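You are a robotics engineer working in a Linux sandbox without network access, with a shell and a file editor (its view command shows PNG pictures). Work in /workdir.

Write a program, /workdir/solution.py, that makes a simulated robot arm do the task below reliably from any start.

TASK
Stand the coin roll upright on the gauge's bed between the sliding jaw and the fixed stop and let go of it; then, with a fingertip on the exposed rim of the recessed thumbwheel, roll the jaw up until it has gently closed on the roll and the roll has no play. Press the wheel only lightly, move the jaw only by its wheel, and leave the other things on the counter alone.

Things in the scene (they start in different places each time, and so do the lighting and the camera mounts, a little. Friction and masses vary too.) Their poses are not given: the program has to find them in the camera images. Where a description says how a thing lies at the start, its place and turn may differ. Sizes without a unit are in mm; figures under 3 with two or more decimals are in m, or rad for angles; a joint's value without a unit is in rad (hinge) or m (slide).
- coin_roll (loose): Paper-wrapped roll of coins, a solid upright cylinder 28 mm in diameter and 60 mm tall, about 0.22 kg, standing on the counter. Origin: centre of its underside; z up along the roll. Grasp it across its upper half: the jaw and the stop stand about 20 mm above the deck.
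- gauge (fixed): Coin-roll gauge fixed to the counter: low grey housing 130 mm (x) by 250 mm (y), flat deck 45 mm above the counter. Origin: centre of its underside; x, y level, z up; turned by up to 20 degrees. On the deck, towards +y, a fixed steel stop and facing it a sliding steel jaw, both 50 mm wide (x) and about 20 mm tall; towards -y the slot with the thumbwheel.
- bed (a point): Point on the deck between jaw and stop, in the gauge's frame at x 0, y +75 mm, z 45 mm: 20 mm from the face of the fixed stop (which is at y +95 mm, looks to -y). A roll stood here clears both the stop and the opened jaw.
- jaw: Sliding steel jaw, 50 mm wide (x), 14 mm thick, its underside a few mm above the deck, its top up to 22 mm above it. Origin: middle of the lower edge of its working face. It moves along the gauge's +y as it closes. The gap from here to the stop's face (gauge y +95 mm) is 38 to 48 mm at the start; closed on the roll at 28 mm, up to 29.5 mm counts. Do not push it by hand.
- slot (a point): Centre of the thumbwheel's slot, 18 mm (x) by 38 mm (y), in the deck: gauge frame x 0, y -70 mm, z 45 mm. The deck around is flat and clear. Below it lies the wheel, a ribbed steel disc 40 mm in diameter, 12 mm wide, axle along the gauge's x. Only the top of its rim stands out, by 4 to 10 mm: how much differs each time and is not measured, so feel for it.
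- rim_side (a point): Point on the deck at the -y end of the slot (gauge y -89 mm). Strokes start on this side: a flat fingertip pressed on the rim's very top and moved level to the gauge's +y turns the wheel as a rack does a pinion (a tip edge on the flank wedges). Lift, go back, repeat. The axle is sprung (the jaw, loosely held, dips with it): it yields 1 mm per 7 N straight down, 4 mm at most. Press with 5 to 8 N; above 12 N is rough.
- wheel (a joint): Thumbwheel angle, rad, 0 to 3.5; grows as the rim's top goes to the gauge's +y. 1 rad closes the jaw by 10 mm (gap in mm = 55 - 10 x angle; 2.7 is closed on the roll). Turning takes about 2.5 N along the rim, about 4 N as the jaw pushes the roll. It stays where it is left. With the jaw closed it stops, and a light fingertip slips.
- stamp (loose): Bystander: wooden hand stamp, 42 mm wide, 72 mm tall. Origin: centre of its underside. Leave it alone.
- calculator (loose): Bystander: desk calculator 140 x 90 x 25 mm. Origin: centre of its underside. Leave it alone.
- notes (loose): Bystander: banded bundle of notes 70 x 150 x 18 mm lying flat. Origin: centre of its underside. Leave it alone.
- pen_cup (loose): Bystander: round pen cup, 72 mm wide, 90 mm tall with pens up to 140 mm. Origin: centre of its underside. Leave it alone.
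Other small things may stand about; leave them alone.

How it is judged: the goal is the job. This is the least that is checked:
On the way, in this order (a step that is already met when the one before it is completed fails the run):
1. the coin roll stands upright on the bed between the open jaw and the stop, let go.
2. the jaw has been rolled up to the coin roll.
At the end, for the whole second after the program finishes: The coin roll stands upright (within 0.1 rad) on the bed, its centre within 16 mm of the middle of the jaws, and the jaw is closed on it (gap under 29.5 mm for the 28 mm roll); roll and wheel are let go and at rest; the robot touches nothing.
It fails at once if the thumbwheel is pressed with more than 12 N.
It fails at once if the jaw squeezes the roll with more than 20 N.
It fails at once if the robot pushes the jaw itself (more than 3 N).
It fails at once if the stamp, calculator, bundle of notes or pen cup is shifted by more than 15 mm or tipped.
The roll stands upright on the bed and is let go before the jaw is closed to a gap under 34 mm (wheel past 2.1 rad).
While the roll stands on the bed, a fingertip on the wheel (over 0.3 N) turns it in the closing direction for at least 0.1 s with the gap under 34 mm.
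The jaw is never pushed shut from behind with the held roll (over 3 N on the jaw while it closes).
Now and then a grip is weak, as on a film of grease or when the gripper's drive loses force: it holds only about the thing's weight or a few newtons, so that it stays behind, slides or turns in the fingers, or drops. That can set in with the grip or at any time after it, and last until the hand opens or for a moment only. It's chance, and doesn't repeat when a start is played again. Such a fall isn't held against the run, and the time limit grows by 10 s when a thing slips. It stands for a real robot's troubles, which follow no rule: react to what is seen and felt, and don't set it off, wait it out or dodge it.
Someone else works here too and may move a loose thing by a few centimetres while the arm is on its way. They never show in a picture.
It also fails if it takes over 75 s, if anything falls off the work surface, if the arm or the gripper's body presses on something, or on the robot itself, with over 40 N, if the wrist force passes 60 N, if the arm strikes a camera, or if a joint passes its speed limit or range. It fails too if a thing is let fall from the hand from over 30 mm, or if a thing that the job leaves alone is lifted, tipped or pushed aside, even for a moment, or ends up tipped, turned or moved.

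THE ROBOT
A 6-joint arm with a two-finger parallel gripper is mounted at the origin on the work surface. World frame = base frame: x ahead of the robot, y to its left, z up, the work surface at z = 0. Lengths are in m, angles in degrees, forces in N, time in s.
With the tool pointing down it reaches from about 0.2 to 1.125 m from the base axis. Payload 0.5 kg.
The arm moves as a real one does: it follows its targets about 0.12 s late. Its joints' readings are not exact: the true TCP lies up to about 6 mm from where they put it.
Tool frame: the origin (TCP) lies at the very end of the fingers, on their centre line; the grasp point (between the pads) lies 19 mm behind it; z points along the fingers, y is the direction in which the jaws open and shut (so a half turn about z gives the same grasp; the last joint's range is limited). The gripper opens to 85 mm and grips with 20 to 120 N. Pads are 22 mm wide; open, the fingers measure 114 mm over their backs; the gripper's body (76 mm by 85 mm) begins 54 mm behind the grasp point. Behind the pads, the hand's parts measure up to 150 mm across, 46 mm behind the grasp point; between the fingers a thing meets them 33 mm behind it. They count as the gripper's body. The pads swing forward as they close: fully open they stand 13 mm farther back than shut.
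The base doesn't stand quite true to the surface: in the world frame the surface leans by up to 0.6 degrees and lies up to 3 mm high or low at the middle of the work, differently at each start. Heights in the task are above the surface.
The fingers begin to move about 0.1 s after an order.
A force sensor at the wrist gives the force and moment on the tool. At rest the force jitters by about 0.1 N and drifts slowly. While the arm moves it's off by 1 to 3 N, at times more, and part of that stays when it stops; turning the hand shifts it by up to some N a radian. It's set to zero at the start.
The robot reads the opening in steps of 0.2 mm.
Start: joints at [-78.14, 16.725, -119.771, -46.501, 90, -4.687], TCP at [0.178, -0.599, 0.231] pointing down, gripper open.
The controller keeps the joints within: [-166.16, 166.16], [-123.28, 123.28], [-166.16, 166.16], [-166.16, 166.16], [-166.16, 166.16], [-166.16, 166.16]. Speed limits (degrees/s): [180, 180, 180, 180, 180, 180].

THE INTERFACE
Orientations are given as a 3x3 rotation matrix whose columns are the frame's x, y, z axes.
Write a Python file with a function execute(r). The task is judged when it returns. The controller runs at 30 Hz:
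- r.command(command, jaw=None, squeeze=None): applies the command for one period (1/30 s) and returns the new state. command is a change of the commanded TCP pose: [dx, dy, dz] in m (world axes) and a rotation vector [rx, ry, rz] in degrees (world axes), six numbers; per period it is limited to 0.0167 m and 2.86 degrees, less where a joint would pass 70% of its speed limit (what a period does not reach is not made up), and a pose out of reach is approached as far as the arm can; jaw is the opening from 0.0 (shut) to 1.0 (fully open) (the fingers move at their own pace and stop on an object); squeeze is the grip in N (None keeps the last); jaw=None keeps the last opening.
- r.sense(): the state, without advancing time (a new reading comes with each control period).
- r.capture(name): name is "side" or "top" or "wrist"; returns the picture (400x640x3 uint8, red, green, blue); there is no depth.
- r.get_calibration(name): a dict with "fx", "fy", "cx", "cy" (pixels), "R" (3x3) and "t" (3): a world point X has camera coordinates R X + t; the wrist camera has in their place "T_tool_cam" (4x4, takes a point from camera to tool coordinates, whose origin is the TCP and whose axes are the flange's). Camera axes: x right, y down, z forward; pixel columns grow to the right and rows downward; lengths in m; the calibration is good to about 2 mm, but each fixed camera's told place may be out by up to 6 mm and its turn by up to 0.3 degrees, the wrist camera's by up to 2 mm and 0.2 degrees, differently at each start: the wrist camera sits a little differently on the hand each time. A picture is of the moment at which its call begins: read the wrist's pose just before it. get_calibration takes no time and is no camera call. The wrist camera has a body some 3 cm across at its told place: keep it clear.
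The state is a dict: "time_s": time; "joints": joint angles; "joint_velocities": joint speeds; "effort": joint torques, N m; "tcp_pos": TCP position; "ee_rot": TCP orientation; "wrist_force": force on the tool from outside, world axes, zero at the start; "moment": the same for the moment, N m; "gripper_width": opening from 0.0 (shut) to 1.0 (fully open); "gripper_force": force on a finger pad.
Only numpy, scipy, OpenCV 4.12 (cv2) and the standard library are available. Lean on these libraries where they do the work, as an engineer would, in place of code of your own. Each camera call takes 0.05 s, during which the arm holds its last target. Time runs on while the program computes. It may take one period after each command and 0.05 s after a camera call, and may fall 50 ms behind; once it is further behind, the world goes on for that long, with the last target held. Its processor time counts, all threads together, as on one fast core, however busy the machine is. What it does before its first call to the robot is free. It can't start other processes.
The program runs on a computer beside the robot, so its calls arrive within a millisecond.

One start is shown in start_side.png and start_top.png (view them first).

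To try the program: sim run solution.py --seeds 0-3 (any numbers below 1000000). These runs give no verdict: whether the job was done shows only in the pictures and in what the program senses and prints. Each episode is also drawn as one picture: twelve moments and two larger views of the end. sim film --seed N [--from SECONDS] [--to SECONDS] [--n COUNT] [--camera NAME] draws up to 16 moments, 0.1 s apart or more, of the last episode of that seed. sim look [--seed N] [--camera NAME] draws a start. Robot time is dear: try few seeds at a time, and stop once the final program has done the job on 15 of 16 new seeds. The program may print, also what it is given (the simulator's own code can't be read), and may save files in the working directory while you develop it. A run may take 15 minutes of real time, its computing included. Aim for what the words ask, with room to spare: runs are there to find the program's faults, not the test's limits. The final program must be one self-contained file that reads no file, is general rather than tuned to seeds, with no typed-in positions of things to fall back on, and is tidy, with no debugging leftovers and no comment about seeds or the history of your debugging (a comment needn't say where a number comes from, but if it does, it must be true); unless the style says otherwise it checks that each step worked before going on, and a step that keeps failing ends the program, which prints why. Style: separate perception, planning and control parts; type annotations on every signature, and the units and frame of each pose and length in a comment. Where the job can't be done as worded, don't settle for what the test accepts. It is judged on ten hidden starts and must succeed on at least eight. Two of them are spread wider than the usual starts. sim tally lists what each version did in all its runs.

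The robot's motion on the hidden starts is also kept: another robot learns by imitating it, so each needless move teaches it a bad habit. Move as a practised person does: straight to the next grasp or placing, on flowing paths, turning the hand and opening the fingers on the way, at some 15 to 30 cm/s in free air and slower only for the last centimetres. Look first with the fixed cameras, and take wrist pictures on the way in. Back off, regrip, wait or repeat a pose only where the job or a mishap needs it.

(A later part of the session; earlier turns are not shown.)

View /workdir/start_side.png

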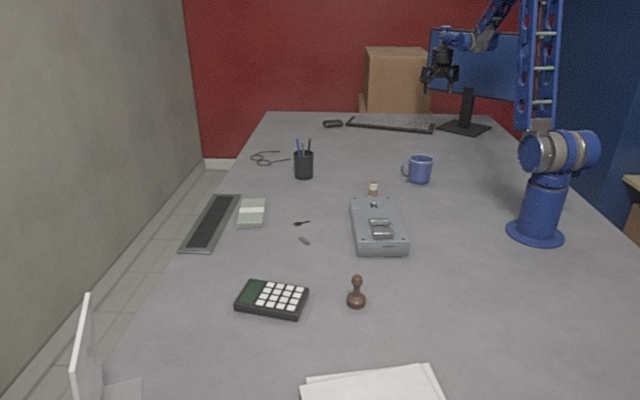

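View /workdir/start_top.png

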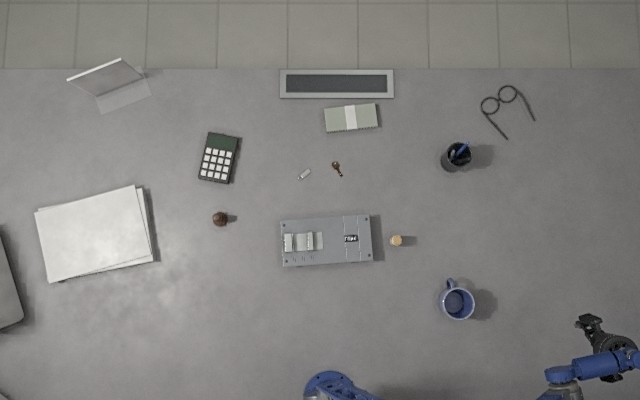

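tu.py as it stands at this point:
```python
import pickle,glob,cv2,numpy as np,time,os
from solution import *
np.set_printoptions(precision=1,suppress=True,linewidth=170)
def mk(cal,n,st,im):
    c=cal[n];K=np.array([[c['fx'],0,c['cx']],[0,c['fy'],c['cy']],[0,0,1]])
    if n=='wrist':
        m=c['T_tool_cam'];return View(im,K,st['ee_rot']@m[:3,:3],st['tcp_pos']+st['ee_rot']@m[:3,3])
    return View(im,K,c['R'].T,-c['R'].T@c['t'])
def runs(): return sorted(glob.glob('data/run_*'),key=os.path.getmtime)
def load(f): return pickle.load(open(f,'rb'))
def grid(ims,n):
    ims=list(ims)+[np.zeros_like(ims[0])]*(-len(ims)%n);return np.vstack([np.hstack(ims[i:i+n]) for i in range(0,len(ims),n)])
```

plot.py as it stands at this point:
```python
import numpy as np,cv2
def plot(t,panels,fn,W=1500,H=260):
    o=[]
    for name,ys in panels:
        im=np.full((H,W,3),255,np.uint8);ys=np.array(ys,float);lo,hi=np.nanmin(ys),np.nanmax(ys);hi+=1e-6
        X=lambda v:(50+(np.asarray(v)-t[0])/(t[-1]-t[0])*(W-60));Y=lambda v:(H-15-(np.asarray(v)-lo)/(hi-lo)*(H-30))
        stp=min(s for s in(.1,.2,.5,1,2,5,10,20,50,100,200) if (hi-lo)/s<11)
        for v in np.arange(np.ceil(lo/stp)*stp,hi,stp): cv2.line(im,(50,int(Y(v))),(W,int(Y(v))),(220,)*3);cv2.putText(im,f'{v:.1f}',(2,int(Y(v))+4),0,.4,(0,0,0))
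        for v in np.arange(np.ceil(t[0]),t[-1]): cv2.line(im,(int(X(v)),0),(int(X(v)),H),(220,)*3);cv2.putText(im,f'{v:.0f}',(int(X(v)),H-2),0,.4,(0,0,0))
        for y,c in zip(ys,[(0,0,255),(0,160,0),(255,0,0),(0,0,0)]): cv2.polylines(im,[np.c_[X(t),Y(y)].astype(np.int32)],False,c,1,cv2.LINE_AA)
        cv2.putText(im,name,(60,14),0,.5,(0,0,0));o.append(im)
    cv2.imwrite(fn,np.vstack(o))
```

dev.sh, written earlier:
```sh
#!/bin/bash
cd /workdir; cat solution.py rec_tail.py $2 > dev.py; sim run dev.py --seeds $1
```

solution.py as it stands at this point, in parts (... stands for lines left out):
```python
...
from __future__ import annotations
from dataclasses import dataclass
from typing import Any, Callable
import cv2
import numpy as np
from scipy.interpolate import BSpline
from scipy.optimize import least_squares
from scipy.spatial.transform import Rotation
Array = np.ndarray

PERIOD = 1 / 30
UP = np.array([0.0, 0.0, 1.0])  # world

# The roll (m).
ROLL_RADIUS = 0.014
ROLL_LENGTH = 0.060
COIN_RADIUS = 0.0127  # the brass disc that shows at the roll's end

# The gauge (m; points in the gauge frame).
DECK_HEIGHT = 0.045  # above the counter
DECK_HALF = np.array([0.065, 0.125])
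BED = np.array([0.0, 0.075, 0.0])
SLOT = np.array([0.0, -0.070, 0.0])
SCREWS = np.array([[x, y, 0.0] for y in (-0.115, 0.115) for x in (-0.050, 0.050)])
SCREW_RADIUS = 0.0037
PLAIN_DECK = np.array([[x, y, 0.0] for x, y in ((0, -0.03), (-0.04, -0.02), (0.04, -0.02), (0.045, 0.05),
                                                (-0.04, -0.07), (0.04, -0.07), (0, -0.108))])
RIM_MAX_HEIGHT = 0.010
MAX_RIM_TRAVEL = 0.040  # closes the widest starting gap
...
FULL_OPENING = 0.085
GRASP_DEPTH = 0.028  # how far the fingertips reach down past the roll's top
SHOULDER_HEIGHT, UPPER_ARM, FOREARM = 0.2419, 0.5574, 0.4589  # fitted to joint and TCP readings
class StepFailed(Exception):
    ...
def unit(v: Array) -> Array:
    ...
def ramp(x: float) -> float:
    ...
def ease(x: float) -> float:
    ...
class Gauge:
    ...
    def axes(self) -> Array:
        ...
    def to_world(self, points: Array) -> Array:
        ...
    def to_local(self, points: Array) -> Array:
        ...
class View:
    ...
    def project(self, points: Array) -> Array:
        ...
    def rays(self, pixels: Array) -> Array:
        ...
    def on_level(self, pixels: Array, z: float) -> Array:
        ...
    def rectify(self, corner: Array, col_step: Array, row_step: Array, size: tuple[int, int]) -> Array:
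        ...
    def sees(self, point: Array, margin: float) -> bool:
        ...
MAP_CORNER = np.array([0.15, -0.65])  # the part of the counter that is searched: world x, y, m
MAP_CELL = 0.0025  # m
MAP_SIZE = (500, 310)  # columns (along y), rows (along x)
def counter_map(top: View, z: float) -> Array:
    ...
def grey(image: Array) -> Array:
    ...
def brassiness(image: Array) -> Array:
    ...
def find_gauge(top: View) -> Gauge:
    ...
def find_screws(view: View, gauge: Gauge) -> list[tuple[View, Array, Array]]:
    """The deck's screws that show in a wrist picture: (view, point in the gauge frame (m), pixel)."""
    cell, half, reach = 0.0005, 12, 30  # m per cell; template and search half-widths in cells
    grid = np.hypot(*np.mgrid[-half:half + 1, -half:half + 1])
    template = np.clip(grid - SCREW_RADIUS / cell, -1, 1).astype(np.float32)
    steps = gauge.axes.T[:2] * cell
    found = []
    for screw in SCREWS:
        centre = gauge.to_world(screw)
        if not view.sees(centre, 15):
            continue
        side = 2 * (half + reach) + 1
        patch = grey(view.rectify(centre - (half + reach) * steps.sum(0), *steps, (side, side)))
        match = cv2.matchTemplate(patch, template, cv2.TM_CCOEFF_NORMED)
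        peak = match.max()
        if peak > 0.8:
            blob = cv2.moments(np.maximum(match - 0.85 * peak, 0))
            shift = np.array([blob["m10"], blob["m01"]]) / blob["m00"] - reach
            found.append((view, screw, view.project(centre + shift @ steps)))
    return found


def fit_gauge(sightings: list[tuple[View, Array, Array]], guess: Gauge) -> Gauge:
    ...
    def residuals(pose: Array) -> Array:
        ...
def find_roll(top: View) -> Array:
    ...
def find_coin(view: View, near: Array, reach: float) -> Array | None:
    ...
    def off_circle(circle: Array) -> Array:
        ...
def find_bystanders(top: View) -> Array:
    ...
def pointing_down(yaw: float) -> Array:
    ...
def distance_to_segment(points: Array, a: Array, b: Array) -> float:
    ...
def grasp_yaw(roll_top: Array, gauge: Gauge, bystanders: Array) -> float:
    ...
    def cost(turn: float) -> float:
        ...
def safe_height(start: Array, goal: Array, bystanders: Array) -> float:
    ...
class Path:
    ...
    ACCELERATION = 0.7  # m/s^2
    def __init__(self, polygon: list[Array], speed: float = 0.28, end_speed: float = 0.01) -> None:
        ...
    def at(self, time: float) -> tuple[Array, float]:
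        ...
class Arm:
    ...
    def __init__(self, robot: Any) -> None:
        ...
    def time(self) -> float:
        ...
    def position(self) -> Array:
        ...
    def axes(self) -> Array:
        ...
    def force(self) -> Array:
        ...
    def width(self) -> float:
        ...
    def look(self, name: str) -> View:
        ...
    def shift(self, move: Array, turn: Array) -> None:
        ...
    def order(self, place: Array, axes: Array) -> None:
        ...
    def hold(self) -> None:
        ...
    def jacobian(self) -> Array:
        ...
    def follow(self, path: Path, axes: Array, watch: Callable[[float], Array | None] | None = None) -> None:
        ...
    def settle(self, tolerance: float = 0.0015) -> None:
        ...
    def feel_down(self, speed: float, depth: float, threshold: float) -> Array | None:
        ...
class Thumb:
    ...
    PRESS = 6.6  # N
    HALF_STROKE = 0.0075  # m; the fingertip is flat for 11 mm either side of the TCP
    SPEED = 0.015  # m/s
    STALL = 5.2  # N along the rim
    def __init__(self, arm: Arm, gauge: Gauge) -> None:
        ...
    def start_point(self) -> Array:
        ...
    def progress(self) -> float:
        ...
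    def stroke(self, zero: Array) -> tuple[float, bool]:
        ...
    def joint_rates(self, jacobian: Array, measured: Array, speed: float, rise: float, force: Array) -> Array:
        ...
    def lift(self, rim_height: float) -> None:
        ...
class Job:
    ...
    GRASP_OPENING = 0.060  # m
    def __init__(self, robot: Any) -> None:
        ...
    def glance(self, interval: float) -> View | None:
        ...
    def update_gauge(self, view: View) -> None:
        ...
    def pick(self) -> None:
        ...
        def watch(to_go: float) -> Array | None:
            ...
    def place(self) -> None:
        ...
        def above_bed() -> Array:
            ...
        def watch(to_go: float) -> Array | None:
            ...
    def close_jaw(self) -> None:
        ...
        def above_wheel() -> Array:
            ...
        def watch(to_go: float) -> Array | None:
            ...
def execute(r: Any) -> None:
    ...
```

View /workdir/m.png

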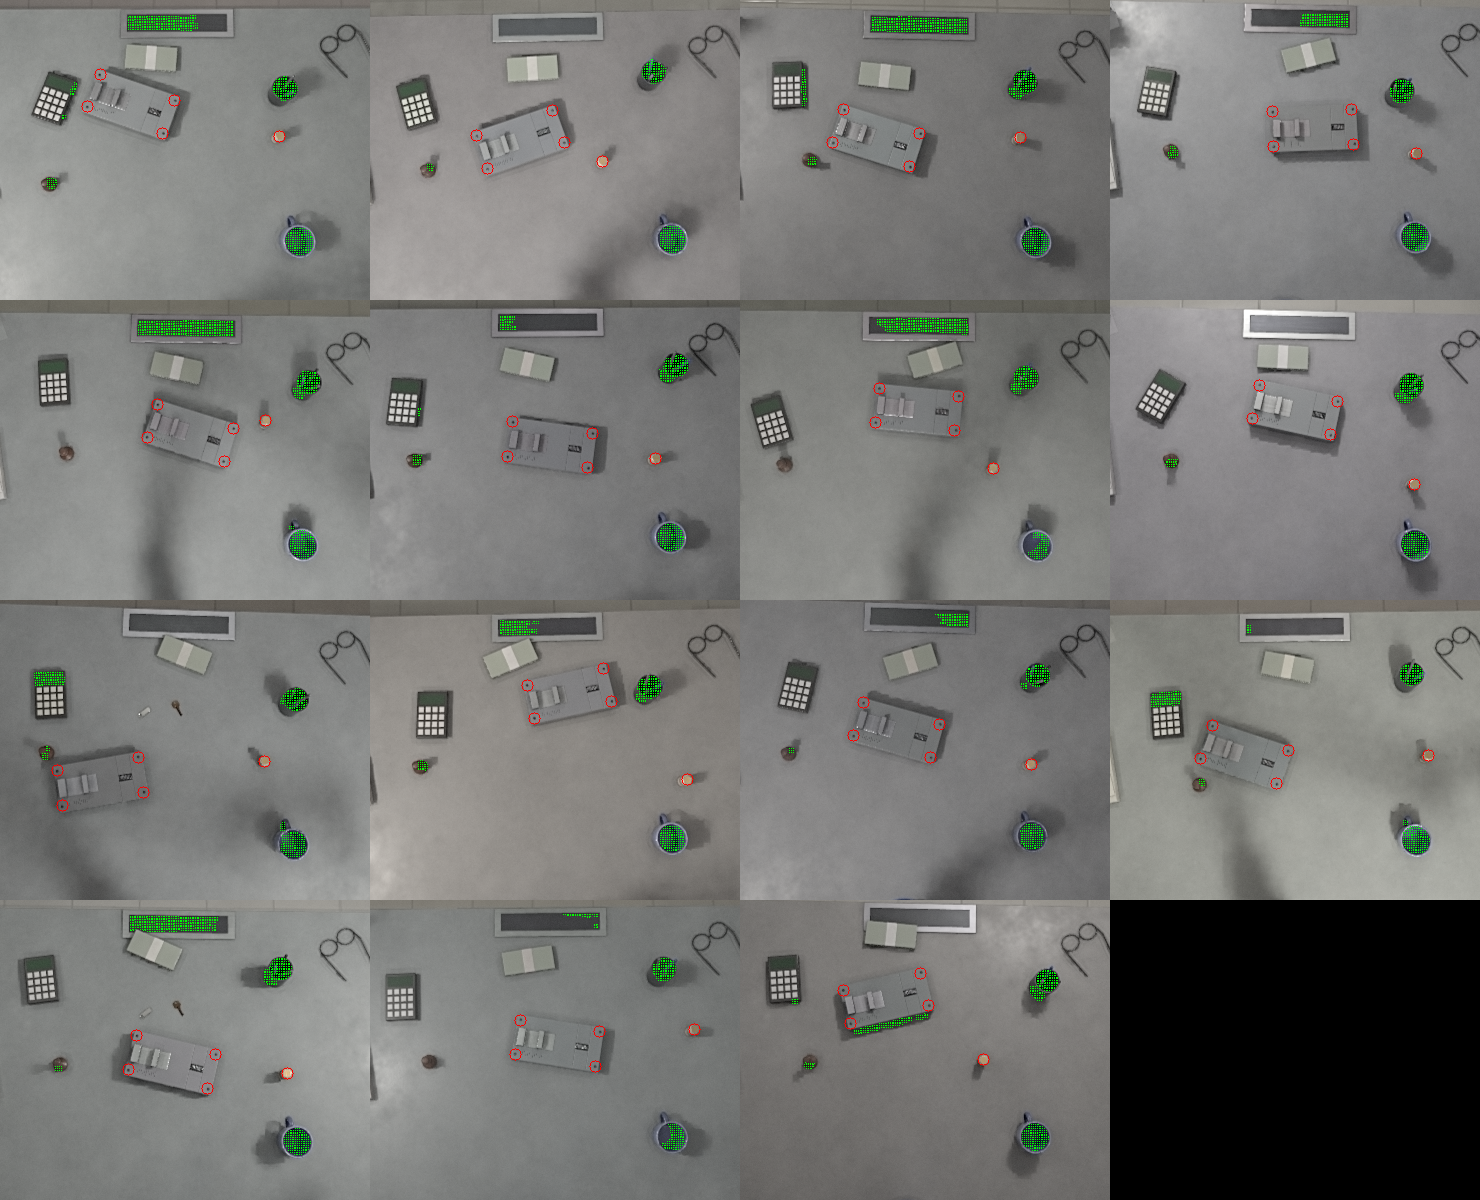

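```bash
cd /workdir; sed -i 's/COIN_RADIUS = 0.0127/COIN_RADIUS = 0.0122/; s/0.0005, 12, 30/0.0005, 12, 44/' solution.py; ./dev.sh 0-1
cat > pl.py <<'E'
from tu import *
from plot import plot
import sys
f=runs()[int(sys.argv[1])] if len(sys.argv[1])<4 else f'data/run_{sys.argv[1]}.pkl'
cal,pics,log=load(f);g=find_gauge(mk(cal,*pics[0]))
if len(sys.argv)>2: log=[l for l in log if float(sys.argv[2])<l[2]['time_s']<float(sys.argv[3])]
t=np.array([l[2]['time_s'] for l in log]);p=g.to_local(np.array([l[2]['tcp_pos'] for l in log]))*1e3;c=g.to_local(np.array([l[0] for l in log]))*1e3
F=np.array([l[2]['wrist_force'] for l in log])@g.axes
plot(t,[('F',F.T),('p',np.clip(p.T,-120,200)),('speed',[np.r_[0,np.linalg.norm(np.diff(p,axis=0),axis=1)/np.diff(t)]]),('grip',[[l[2]['gripper_width']*85 for l in log],[l[2]['gripper_force'] for l in log]])],'m.png')
cv2.imwrite('z.png',grid([cv2.putText(cv2.resize(im[...,::-1],(400,250),interpolation=cv2.INTER_AREA),f"{st['time_s']:.2f}",(5,20),0,.6,(0,0,255)) for n,st,im in pics],5))
E
python3 pl.py -1
```

View /workdir/m.png

View /workdir/z.png

```text
seed 0: ran (17.35 s)
  peaks (forces smoothed over 0.04 s; joint_speed as a share of its limit): {'wrist_N': 9.65, 'joint_speed': 0.33}
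  printed:
    start [652.5 112.5  45. ] -20.0 [ 0.5525 -0.305   0.06  ] 0.05
    coin 1.48 0.246 None
    coin 1.73 0.176 [ 548.8 -307.1   56.6]
    coin 1.98 0.115 [ 548.  -309.3   60.2]
    coin 2.27 0.061 [ 547.8 -309.5   60.9]
    grip 3.2167 0.025939929742388755 48.68755102157593 [ -0.9   0.2 -25.1] [ 548.7 -309.6   60. ]
    held [ -0.9   0.2 -24.9] 49.22335982322693 0.025939929742388755
    gauge 3.6 0 [652.5 112.5  45. ] -20.0
    held [ -0.9   0.2 -24.9] 49.26499664783478 0.025939929742388755
    gauge 3.92 0 [652.5 112.5  45. ] -20.0
    held [ -0.9   0.2 -24.8] 49.25463795661926 0.025939929742388755
    gauge 4.23 0 [652.5 112.5  45. ] -20.0
    held [ -1.2   0.2 -24.6] 49.24579918384552 0.025939929742388755
    gauge 4.55 0 [652.5 112.5  45. ] -20.0
    held [ -2.8   0.1 -22.4] 49.24189746379852 0.025939929742388755
    gauge 4.87 0 [652.5 112.5  45. ] -20.0
    held [ -2.9   0.2 -22.3] 49.24848675727844 0.025939929742388755
    gauge 5.18 2 [644.9 107.3  45.9] -19.25
    held None 49.24904823303223 0.025939929742388755
    gauge 5.5 2 [645.1 107.3  46. ] -19.25
    held None 49.25367057323456 0.025939929742388755
    gauge 5.82 0 [645.1 107.3  46. ] -19.25
    set 6.6667 [ 1.  74.4 61.4]
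    left [ 0.4 74.8 61.3]
    gauge 6.93 0 [645.1 107.3  46. ] -19.25
    left [ 0.5 74.4 61.8]
    gauge 7.18 0 [645.1 107.3  46. ] -19.25
    left [ 0.5 73.5 62.8]
    gauge 7.43 1 [645.6 107.2  46.8] -19.47
    left None
    gauge 7.68 2 [645.6 107.3  46.6] -19.44
    touch 9.43 [  0.6 -78.4   6. ] [ 0.39 -0.28  0.03]
    stroke 11.4 14.9 False
    touch 12.67 [  0.5 -78.2   6. ] [0.35 0.14 0.05]
    stroke 14.6 13.8 True
    /workdir/data/run_15070918.pkl
seed 1: ran (16.38 s)
  peaks (forces smoothed over 0.04 s; joint_speed as a share of its limit): {'wrist_N': 11.18, 'joint_speed': 0.27}
  printed:
    start [545.   77.5  45. ] 17.5 [ 0.475 -0.155  0.06 ] 0.05
    coin 1.68 0.246 [ 480.8 -167.1   57.7]
    coin 1.93 0.176 [ 480.9 -168.7   59.3]
    coin 2.18 0.115 [ 481.1 -169.5   60.9]
    coin 2.43 0.073 [ 481.4 -169.9   62.2]
    grip 3.5167 0.025939929742388755 48.62103760242462 [  0.1  -1.9 -25.3] [ 483.8 -169.6   61.2]
    held [  0.2  -1.8 -25.5] 49.239245653152466 0.025783665105386412
    gauge 3.9 0 [545.   77.5  45. ] 17.5
    held [ -0.1  -1.8 -25.1] 49.302767515182495 0.025783665105386412
    gauge 4.22 1 [550.2  64.5  43.2] 17.39
    held [ -0.2  -1.7 -24.9] 49.29600656032562 0.025783665105386412
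    gauge 4.53 2 [549.7  63.9  42.9] 17.92
    held [ -0.5  -1.8 -24.5] 49.29941475391388 0.025783665105386412
    gauge 4.85 2 [549.6  63.2  43.4] 18.03
    held [ -1.8  -1.9 -22.5] 49.30932104587555 0.025783665105386412
    gauge 5.17 3 [550.1  63.2  43.6] 17.9
    held [ -1.   -1.8 -23.7] 49.306814074516296 0.025783665105386412
    gauge 5.48 1 [550.3  63.1  43.7] 17.85
    set 6.3 [ 0.7 73.8 61.9]
    left [ 1.1 74.  61.7]
    gauge 6.57 0 [550.3  63.1  43.7] 17.85
    left [ 1.1 74.2 61.4]
    gauge 6.82 0 [550.3  63.1  43.7] 17.85
    left [ 0.9 73.7 61.9]
    gauge 7.07 0 [550.3  63.1  43.7] 17.85
    left None
    gauge 7.32 2 [550.5  62.9  43.9] 17.91
    touch 8.9 [  0.2 -78.6   7.3] [-0.08  0.13  0.07]
    stroke 10.83 15.3 False
    touch 12.07 [ -0.2 -78.4   7.1] [ 0.08 -0.03  0.15]
    stroke 13.9 13.6 True
    /workdir/data/run_15067461.pkl
seed 0 drawn, picture: /workdir/pics/film_5_0.png
seed 1 drawn, picture: /workdir/pics/film_5_1.png
2 run
```

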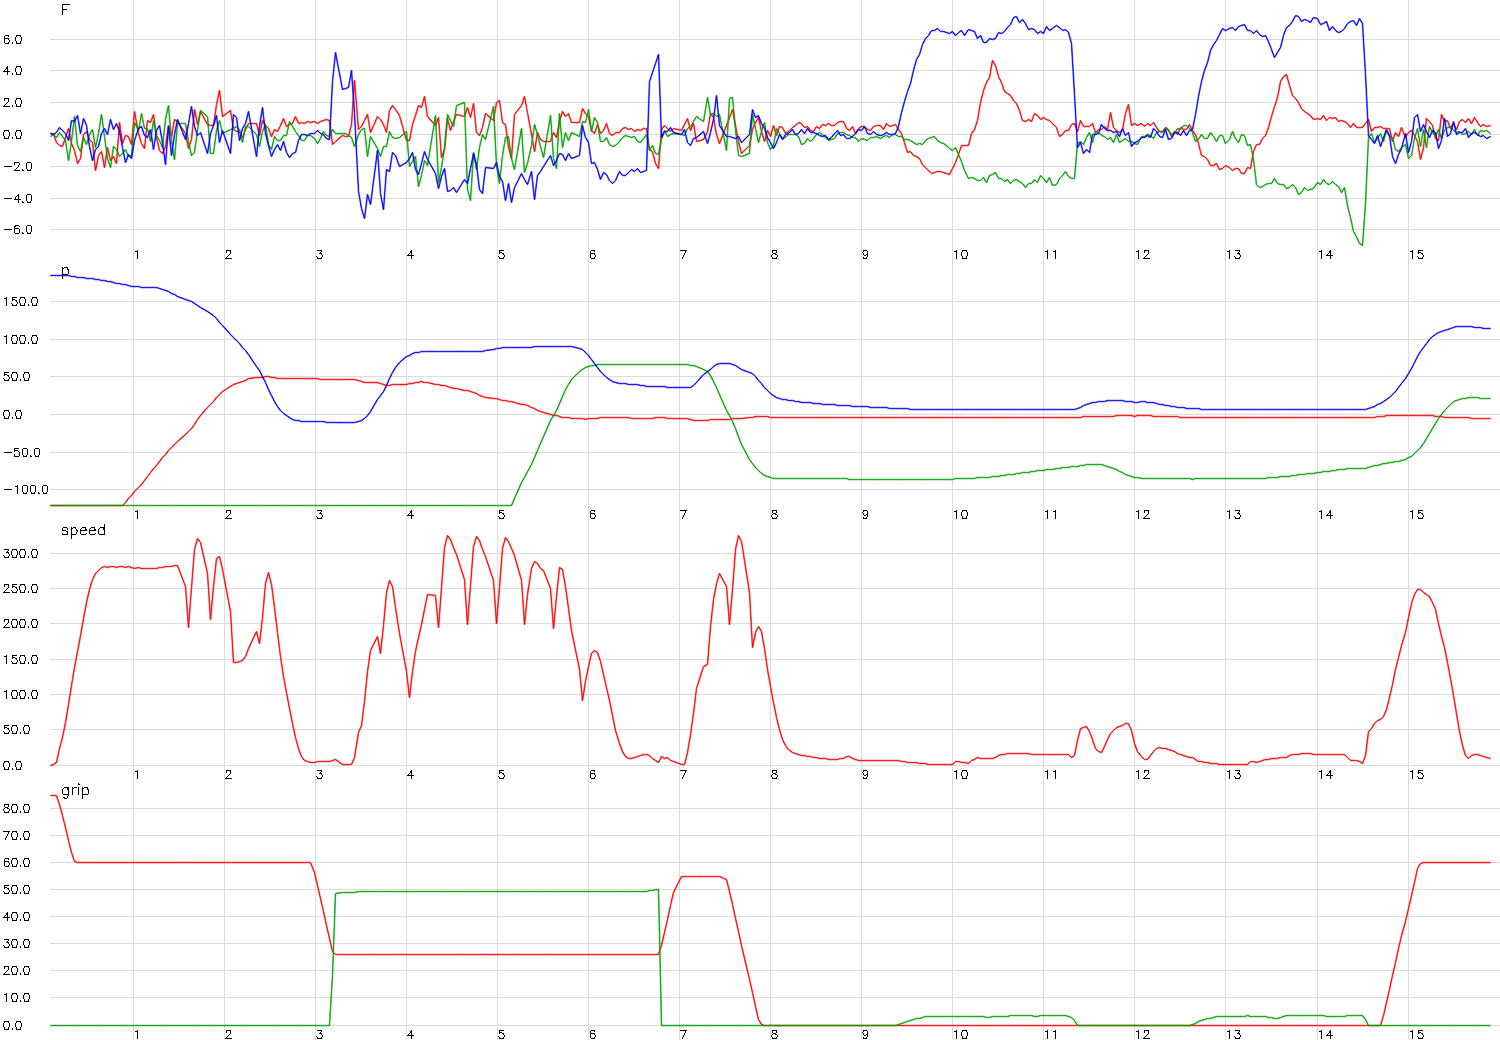

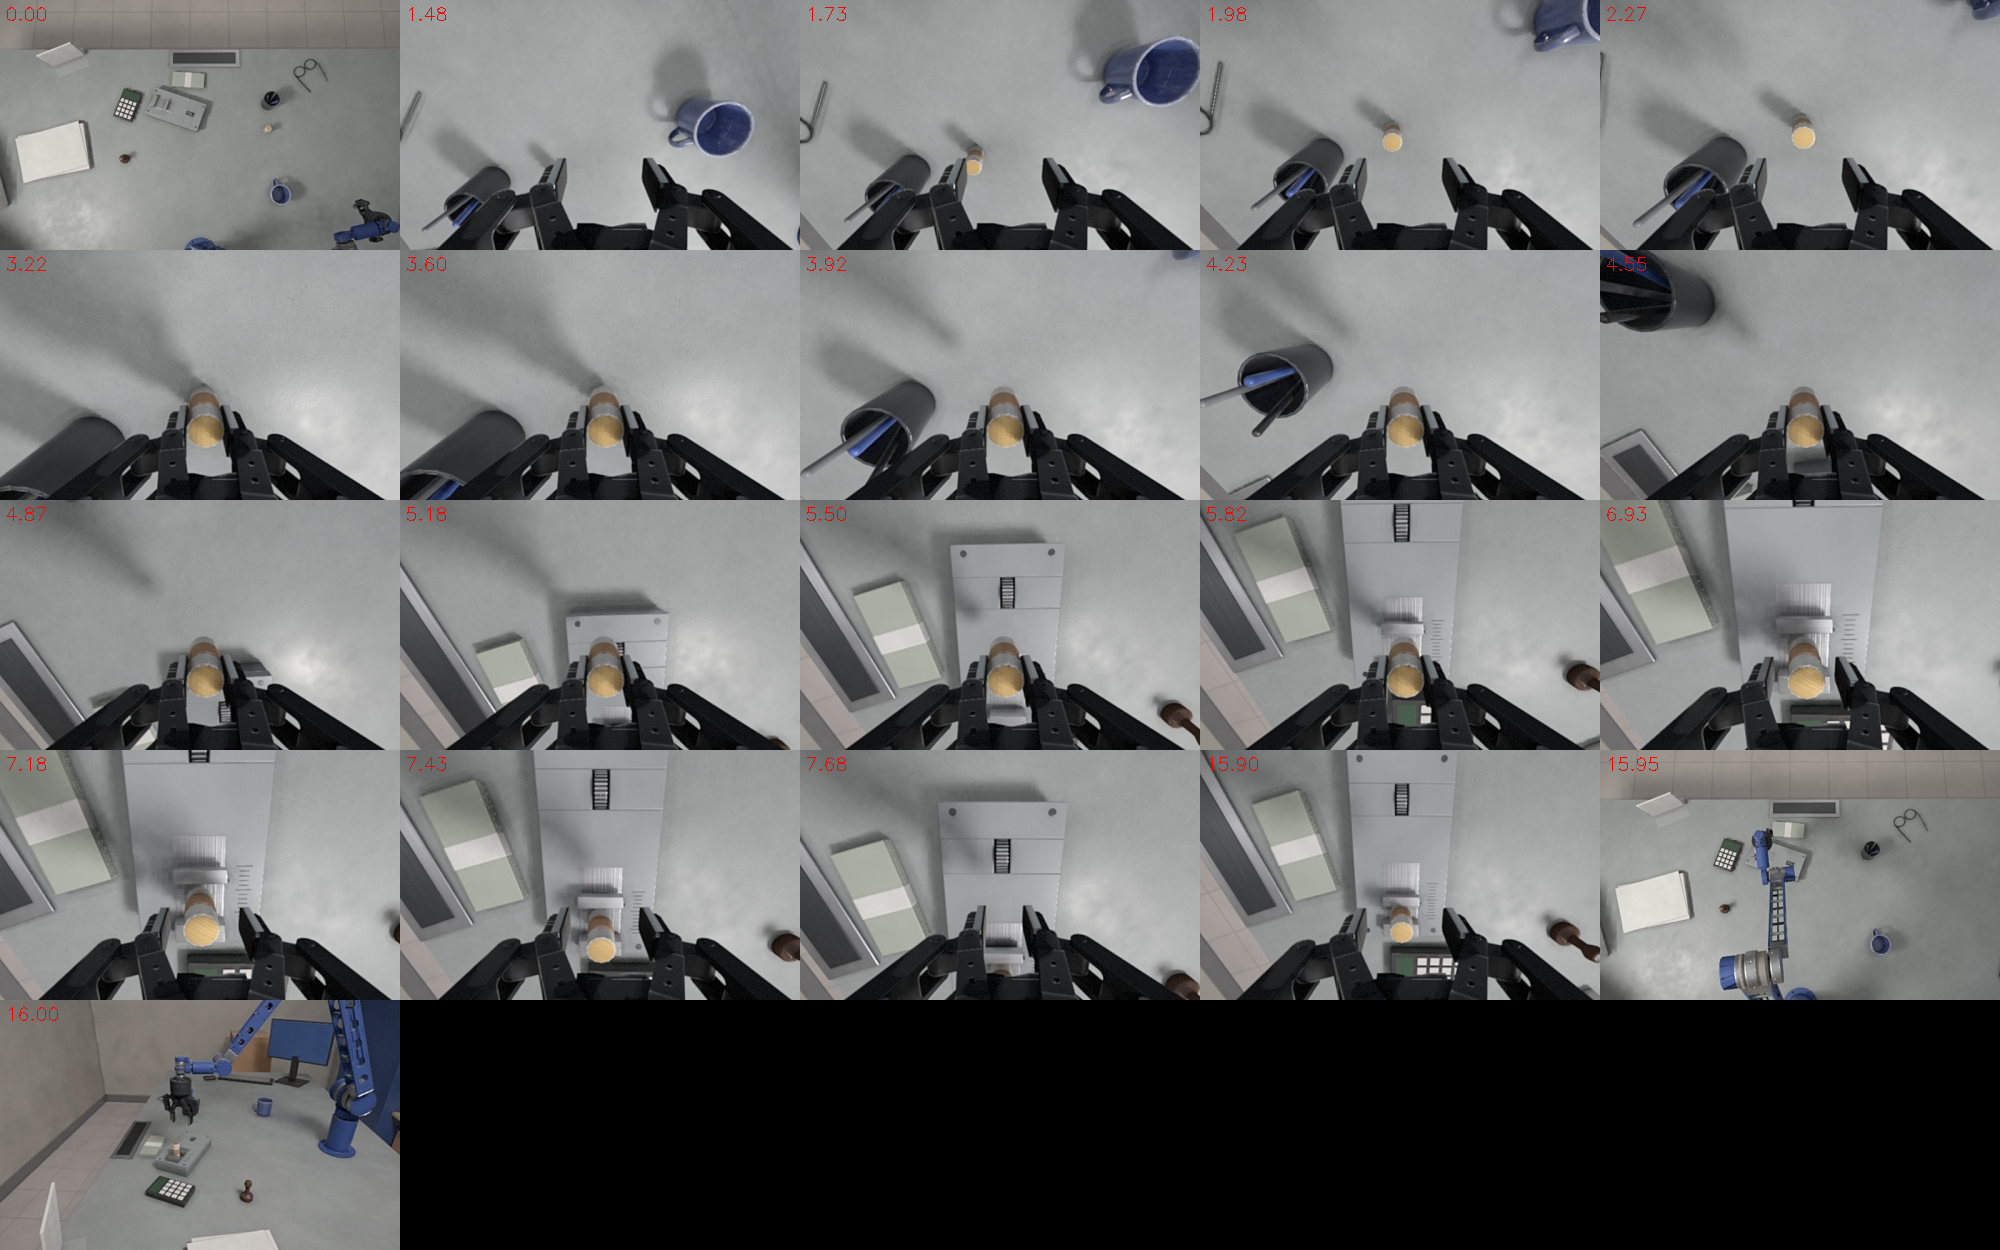

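```bash
cd /workdir; cat > drop_tail.py <<'E'
def _execute(r):
    job=Job(r);job.pick();arm=job.arm
    g=job.gauge.to_world(BED);way=unit(np.r_[(g-arm.target)[:2],0]);p0=arm.target.copy()
    def w(togo):
        if togo<.08: arm.opening=.034
    arm.follow(Path([p0,p0+.09*UP,p0+.09*UP+way*.17]),arm.target_axes,w)
    arm.opening=.06
    for i in range(4):
        for _ in range(12):arm.hold()
        arm.look('top');arm.look('wrist')
    arm.look('side')
E
./dev.sh 3,6 drop_tail.py | grep -v coin; python3 - <<'E'
from tu import *
o=[]
for f in runs()[-2:]:
    cal,pics,log=load(f);o+=[p[2][...,::-1] for p in (pics[-9],pics[-3],pics[-2])]
cv2.imwrite('m.png',grid(o,3))
cal,pics,log=load('data/run_15070918.pkl')
cv2.imwrite('z.png',grid([cv2.resize(pics[i][2][200:330,270:380,::-1],None,fx=4,fy=4,interpolation=cv2.INTER_CUBIC) for i in (3,5,10,12,14,15,16,18)],4))
E
```

View /workdir/m.png

View /workdir/z.png

```text
seed 3: ran (7.55 s)
  printed:
    grip 3.0167 0.026096194379391098 48.69232535362244 [ -1.3  -0.2 -26.3] [ 478.4 -337.5   54.2]
    /workdir/data/run_15124440.pkl
seed 6: ran (7.75 s)
  peaks (forces smoothed over 0.04 s; joint_speed as a share of its limit): {'wrist_N': 4.96, 'joint_speed': 0.27}
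  printed:
    grip 3.2167 0.025783665105386412 48.6335563659668 [ -1.6   0.2 -22.4] [ 471.1 -235.9   63.9]
    /workdir/data/run_15125515.pkl
seed 3 drawn, picture: /workdir/pics/film_7_3.png
seed 6 drawn, picture: /workdir/pics/film_7_6.png
2 run
```

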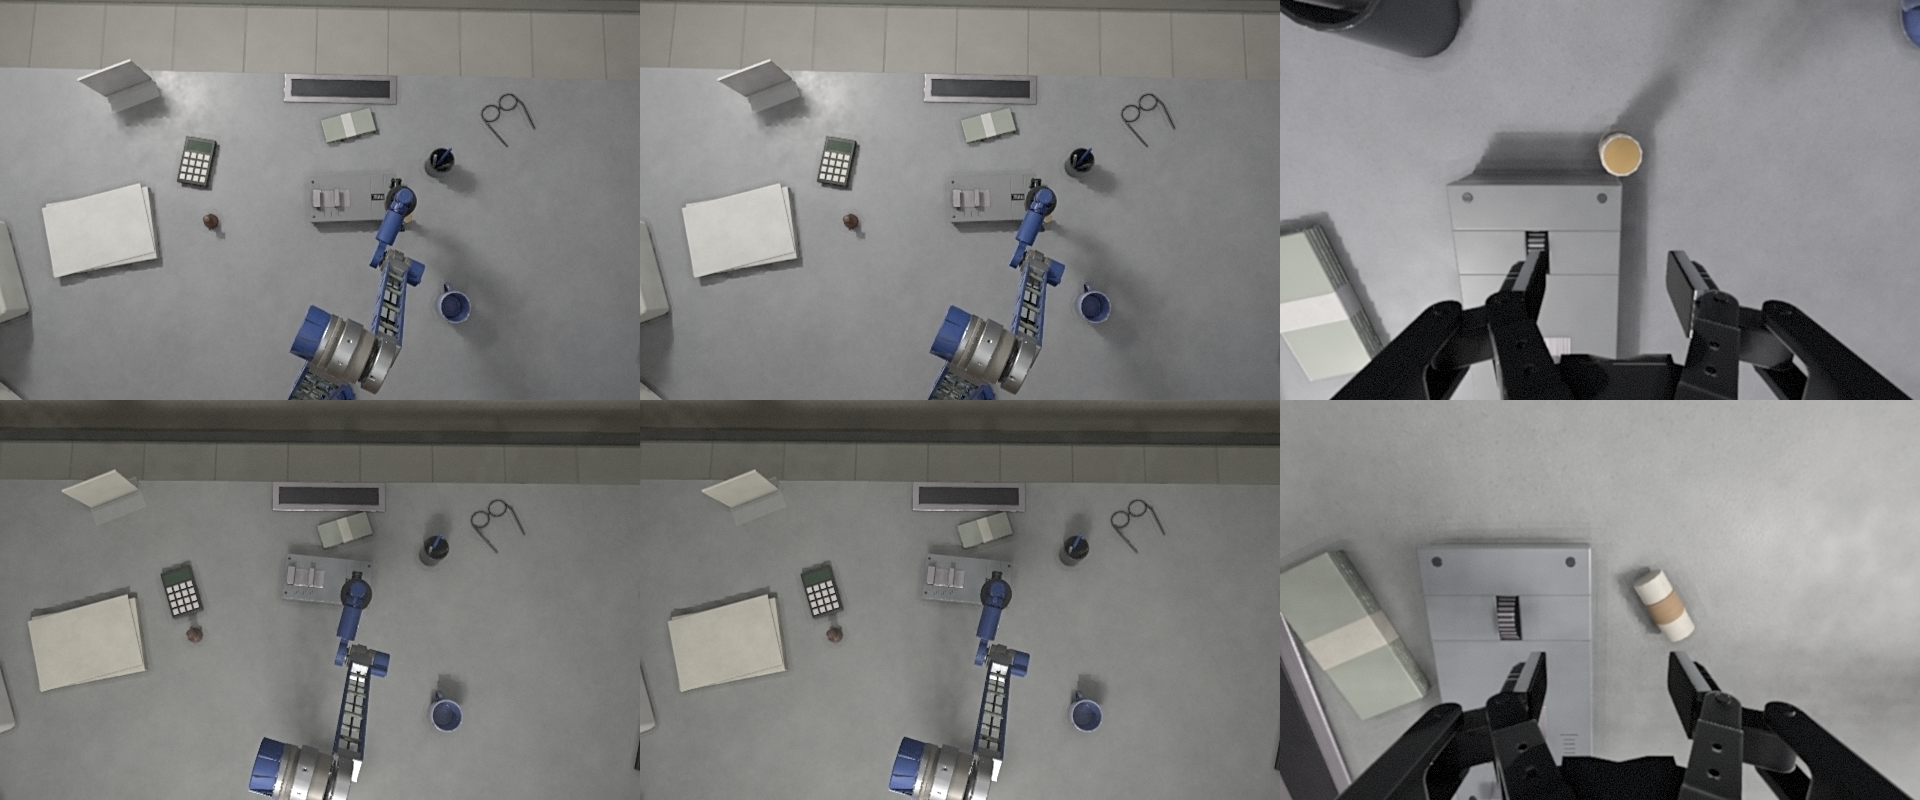

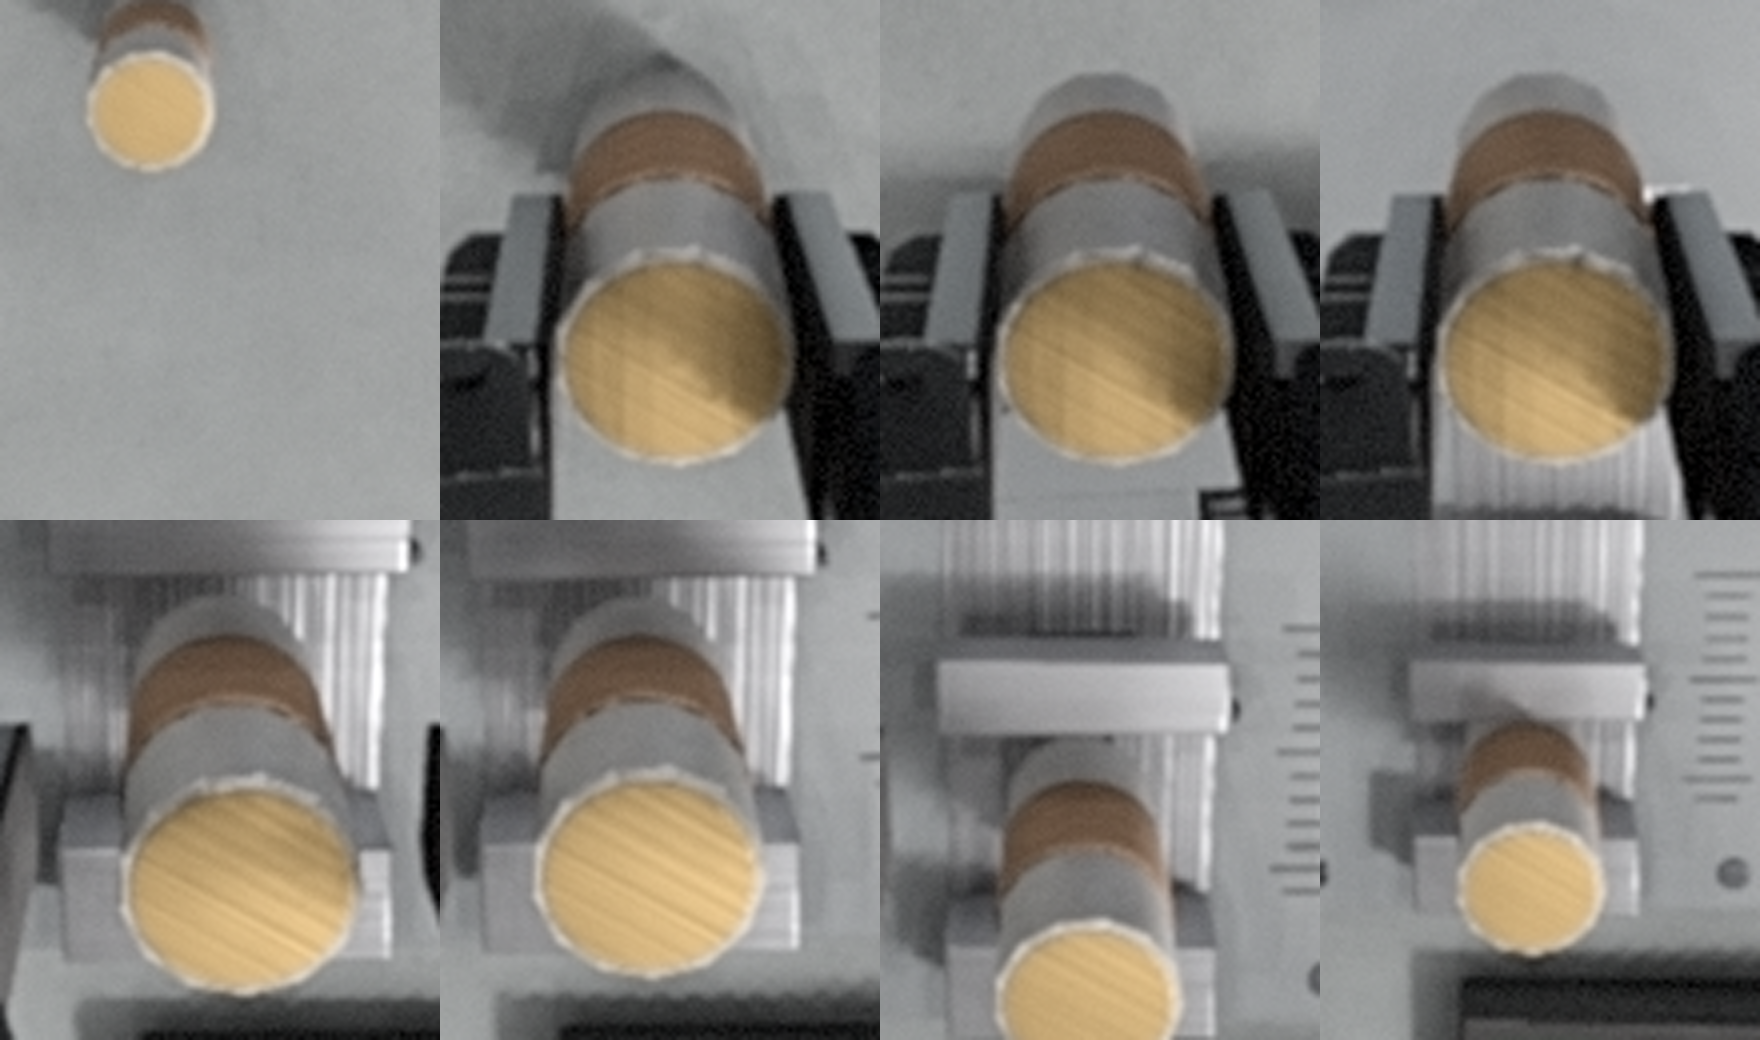

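```bash
cd /workdir; python3 - <<'E'
from tu import *
cal,pics,log=load(runs()[-1])
z=lambda im,u,v,h:cv2.resize(im[v-h:v+h,u-h:u+h,::-1],(480,480),interpolation=cv2.INTER_CUBIC)
o=[z(pics[i][2],385,205,60) for i in(-8,-6,-2)]
v=mk(cal,*pics[-2]);p=v.on_level(np.array([385,205.]),.02);s=mk(cal,*pics[-1]);u=s.project(p).astype(int);o.append(z(s.image,*u,25))
cv2.imwrite('z.png',grid(o,4));im=v.image
print(im[205,385],im[185,373],im[225,396],im[205,430])
cal,pics,log=load('data/run_15070918.pkl');im=pics[10][2];print(im[235,325],im[295,325],im[285,350],im[255,325])
E
```

View /workdir/z.png

```text
[180 152 123] [217 212 201] [219 213 202] [175 174 172]
[95 76 60] [198 168 119] [110  91  59] [110 110 110]
```

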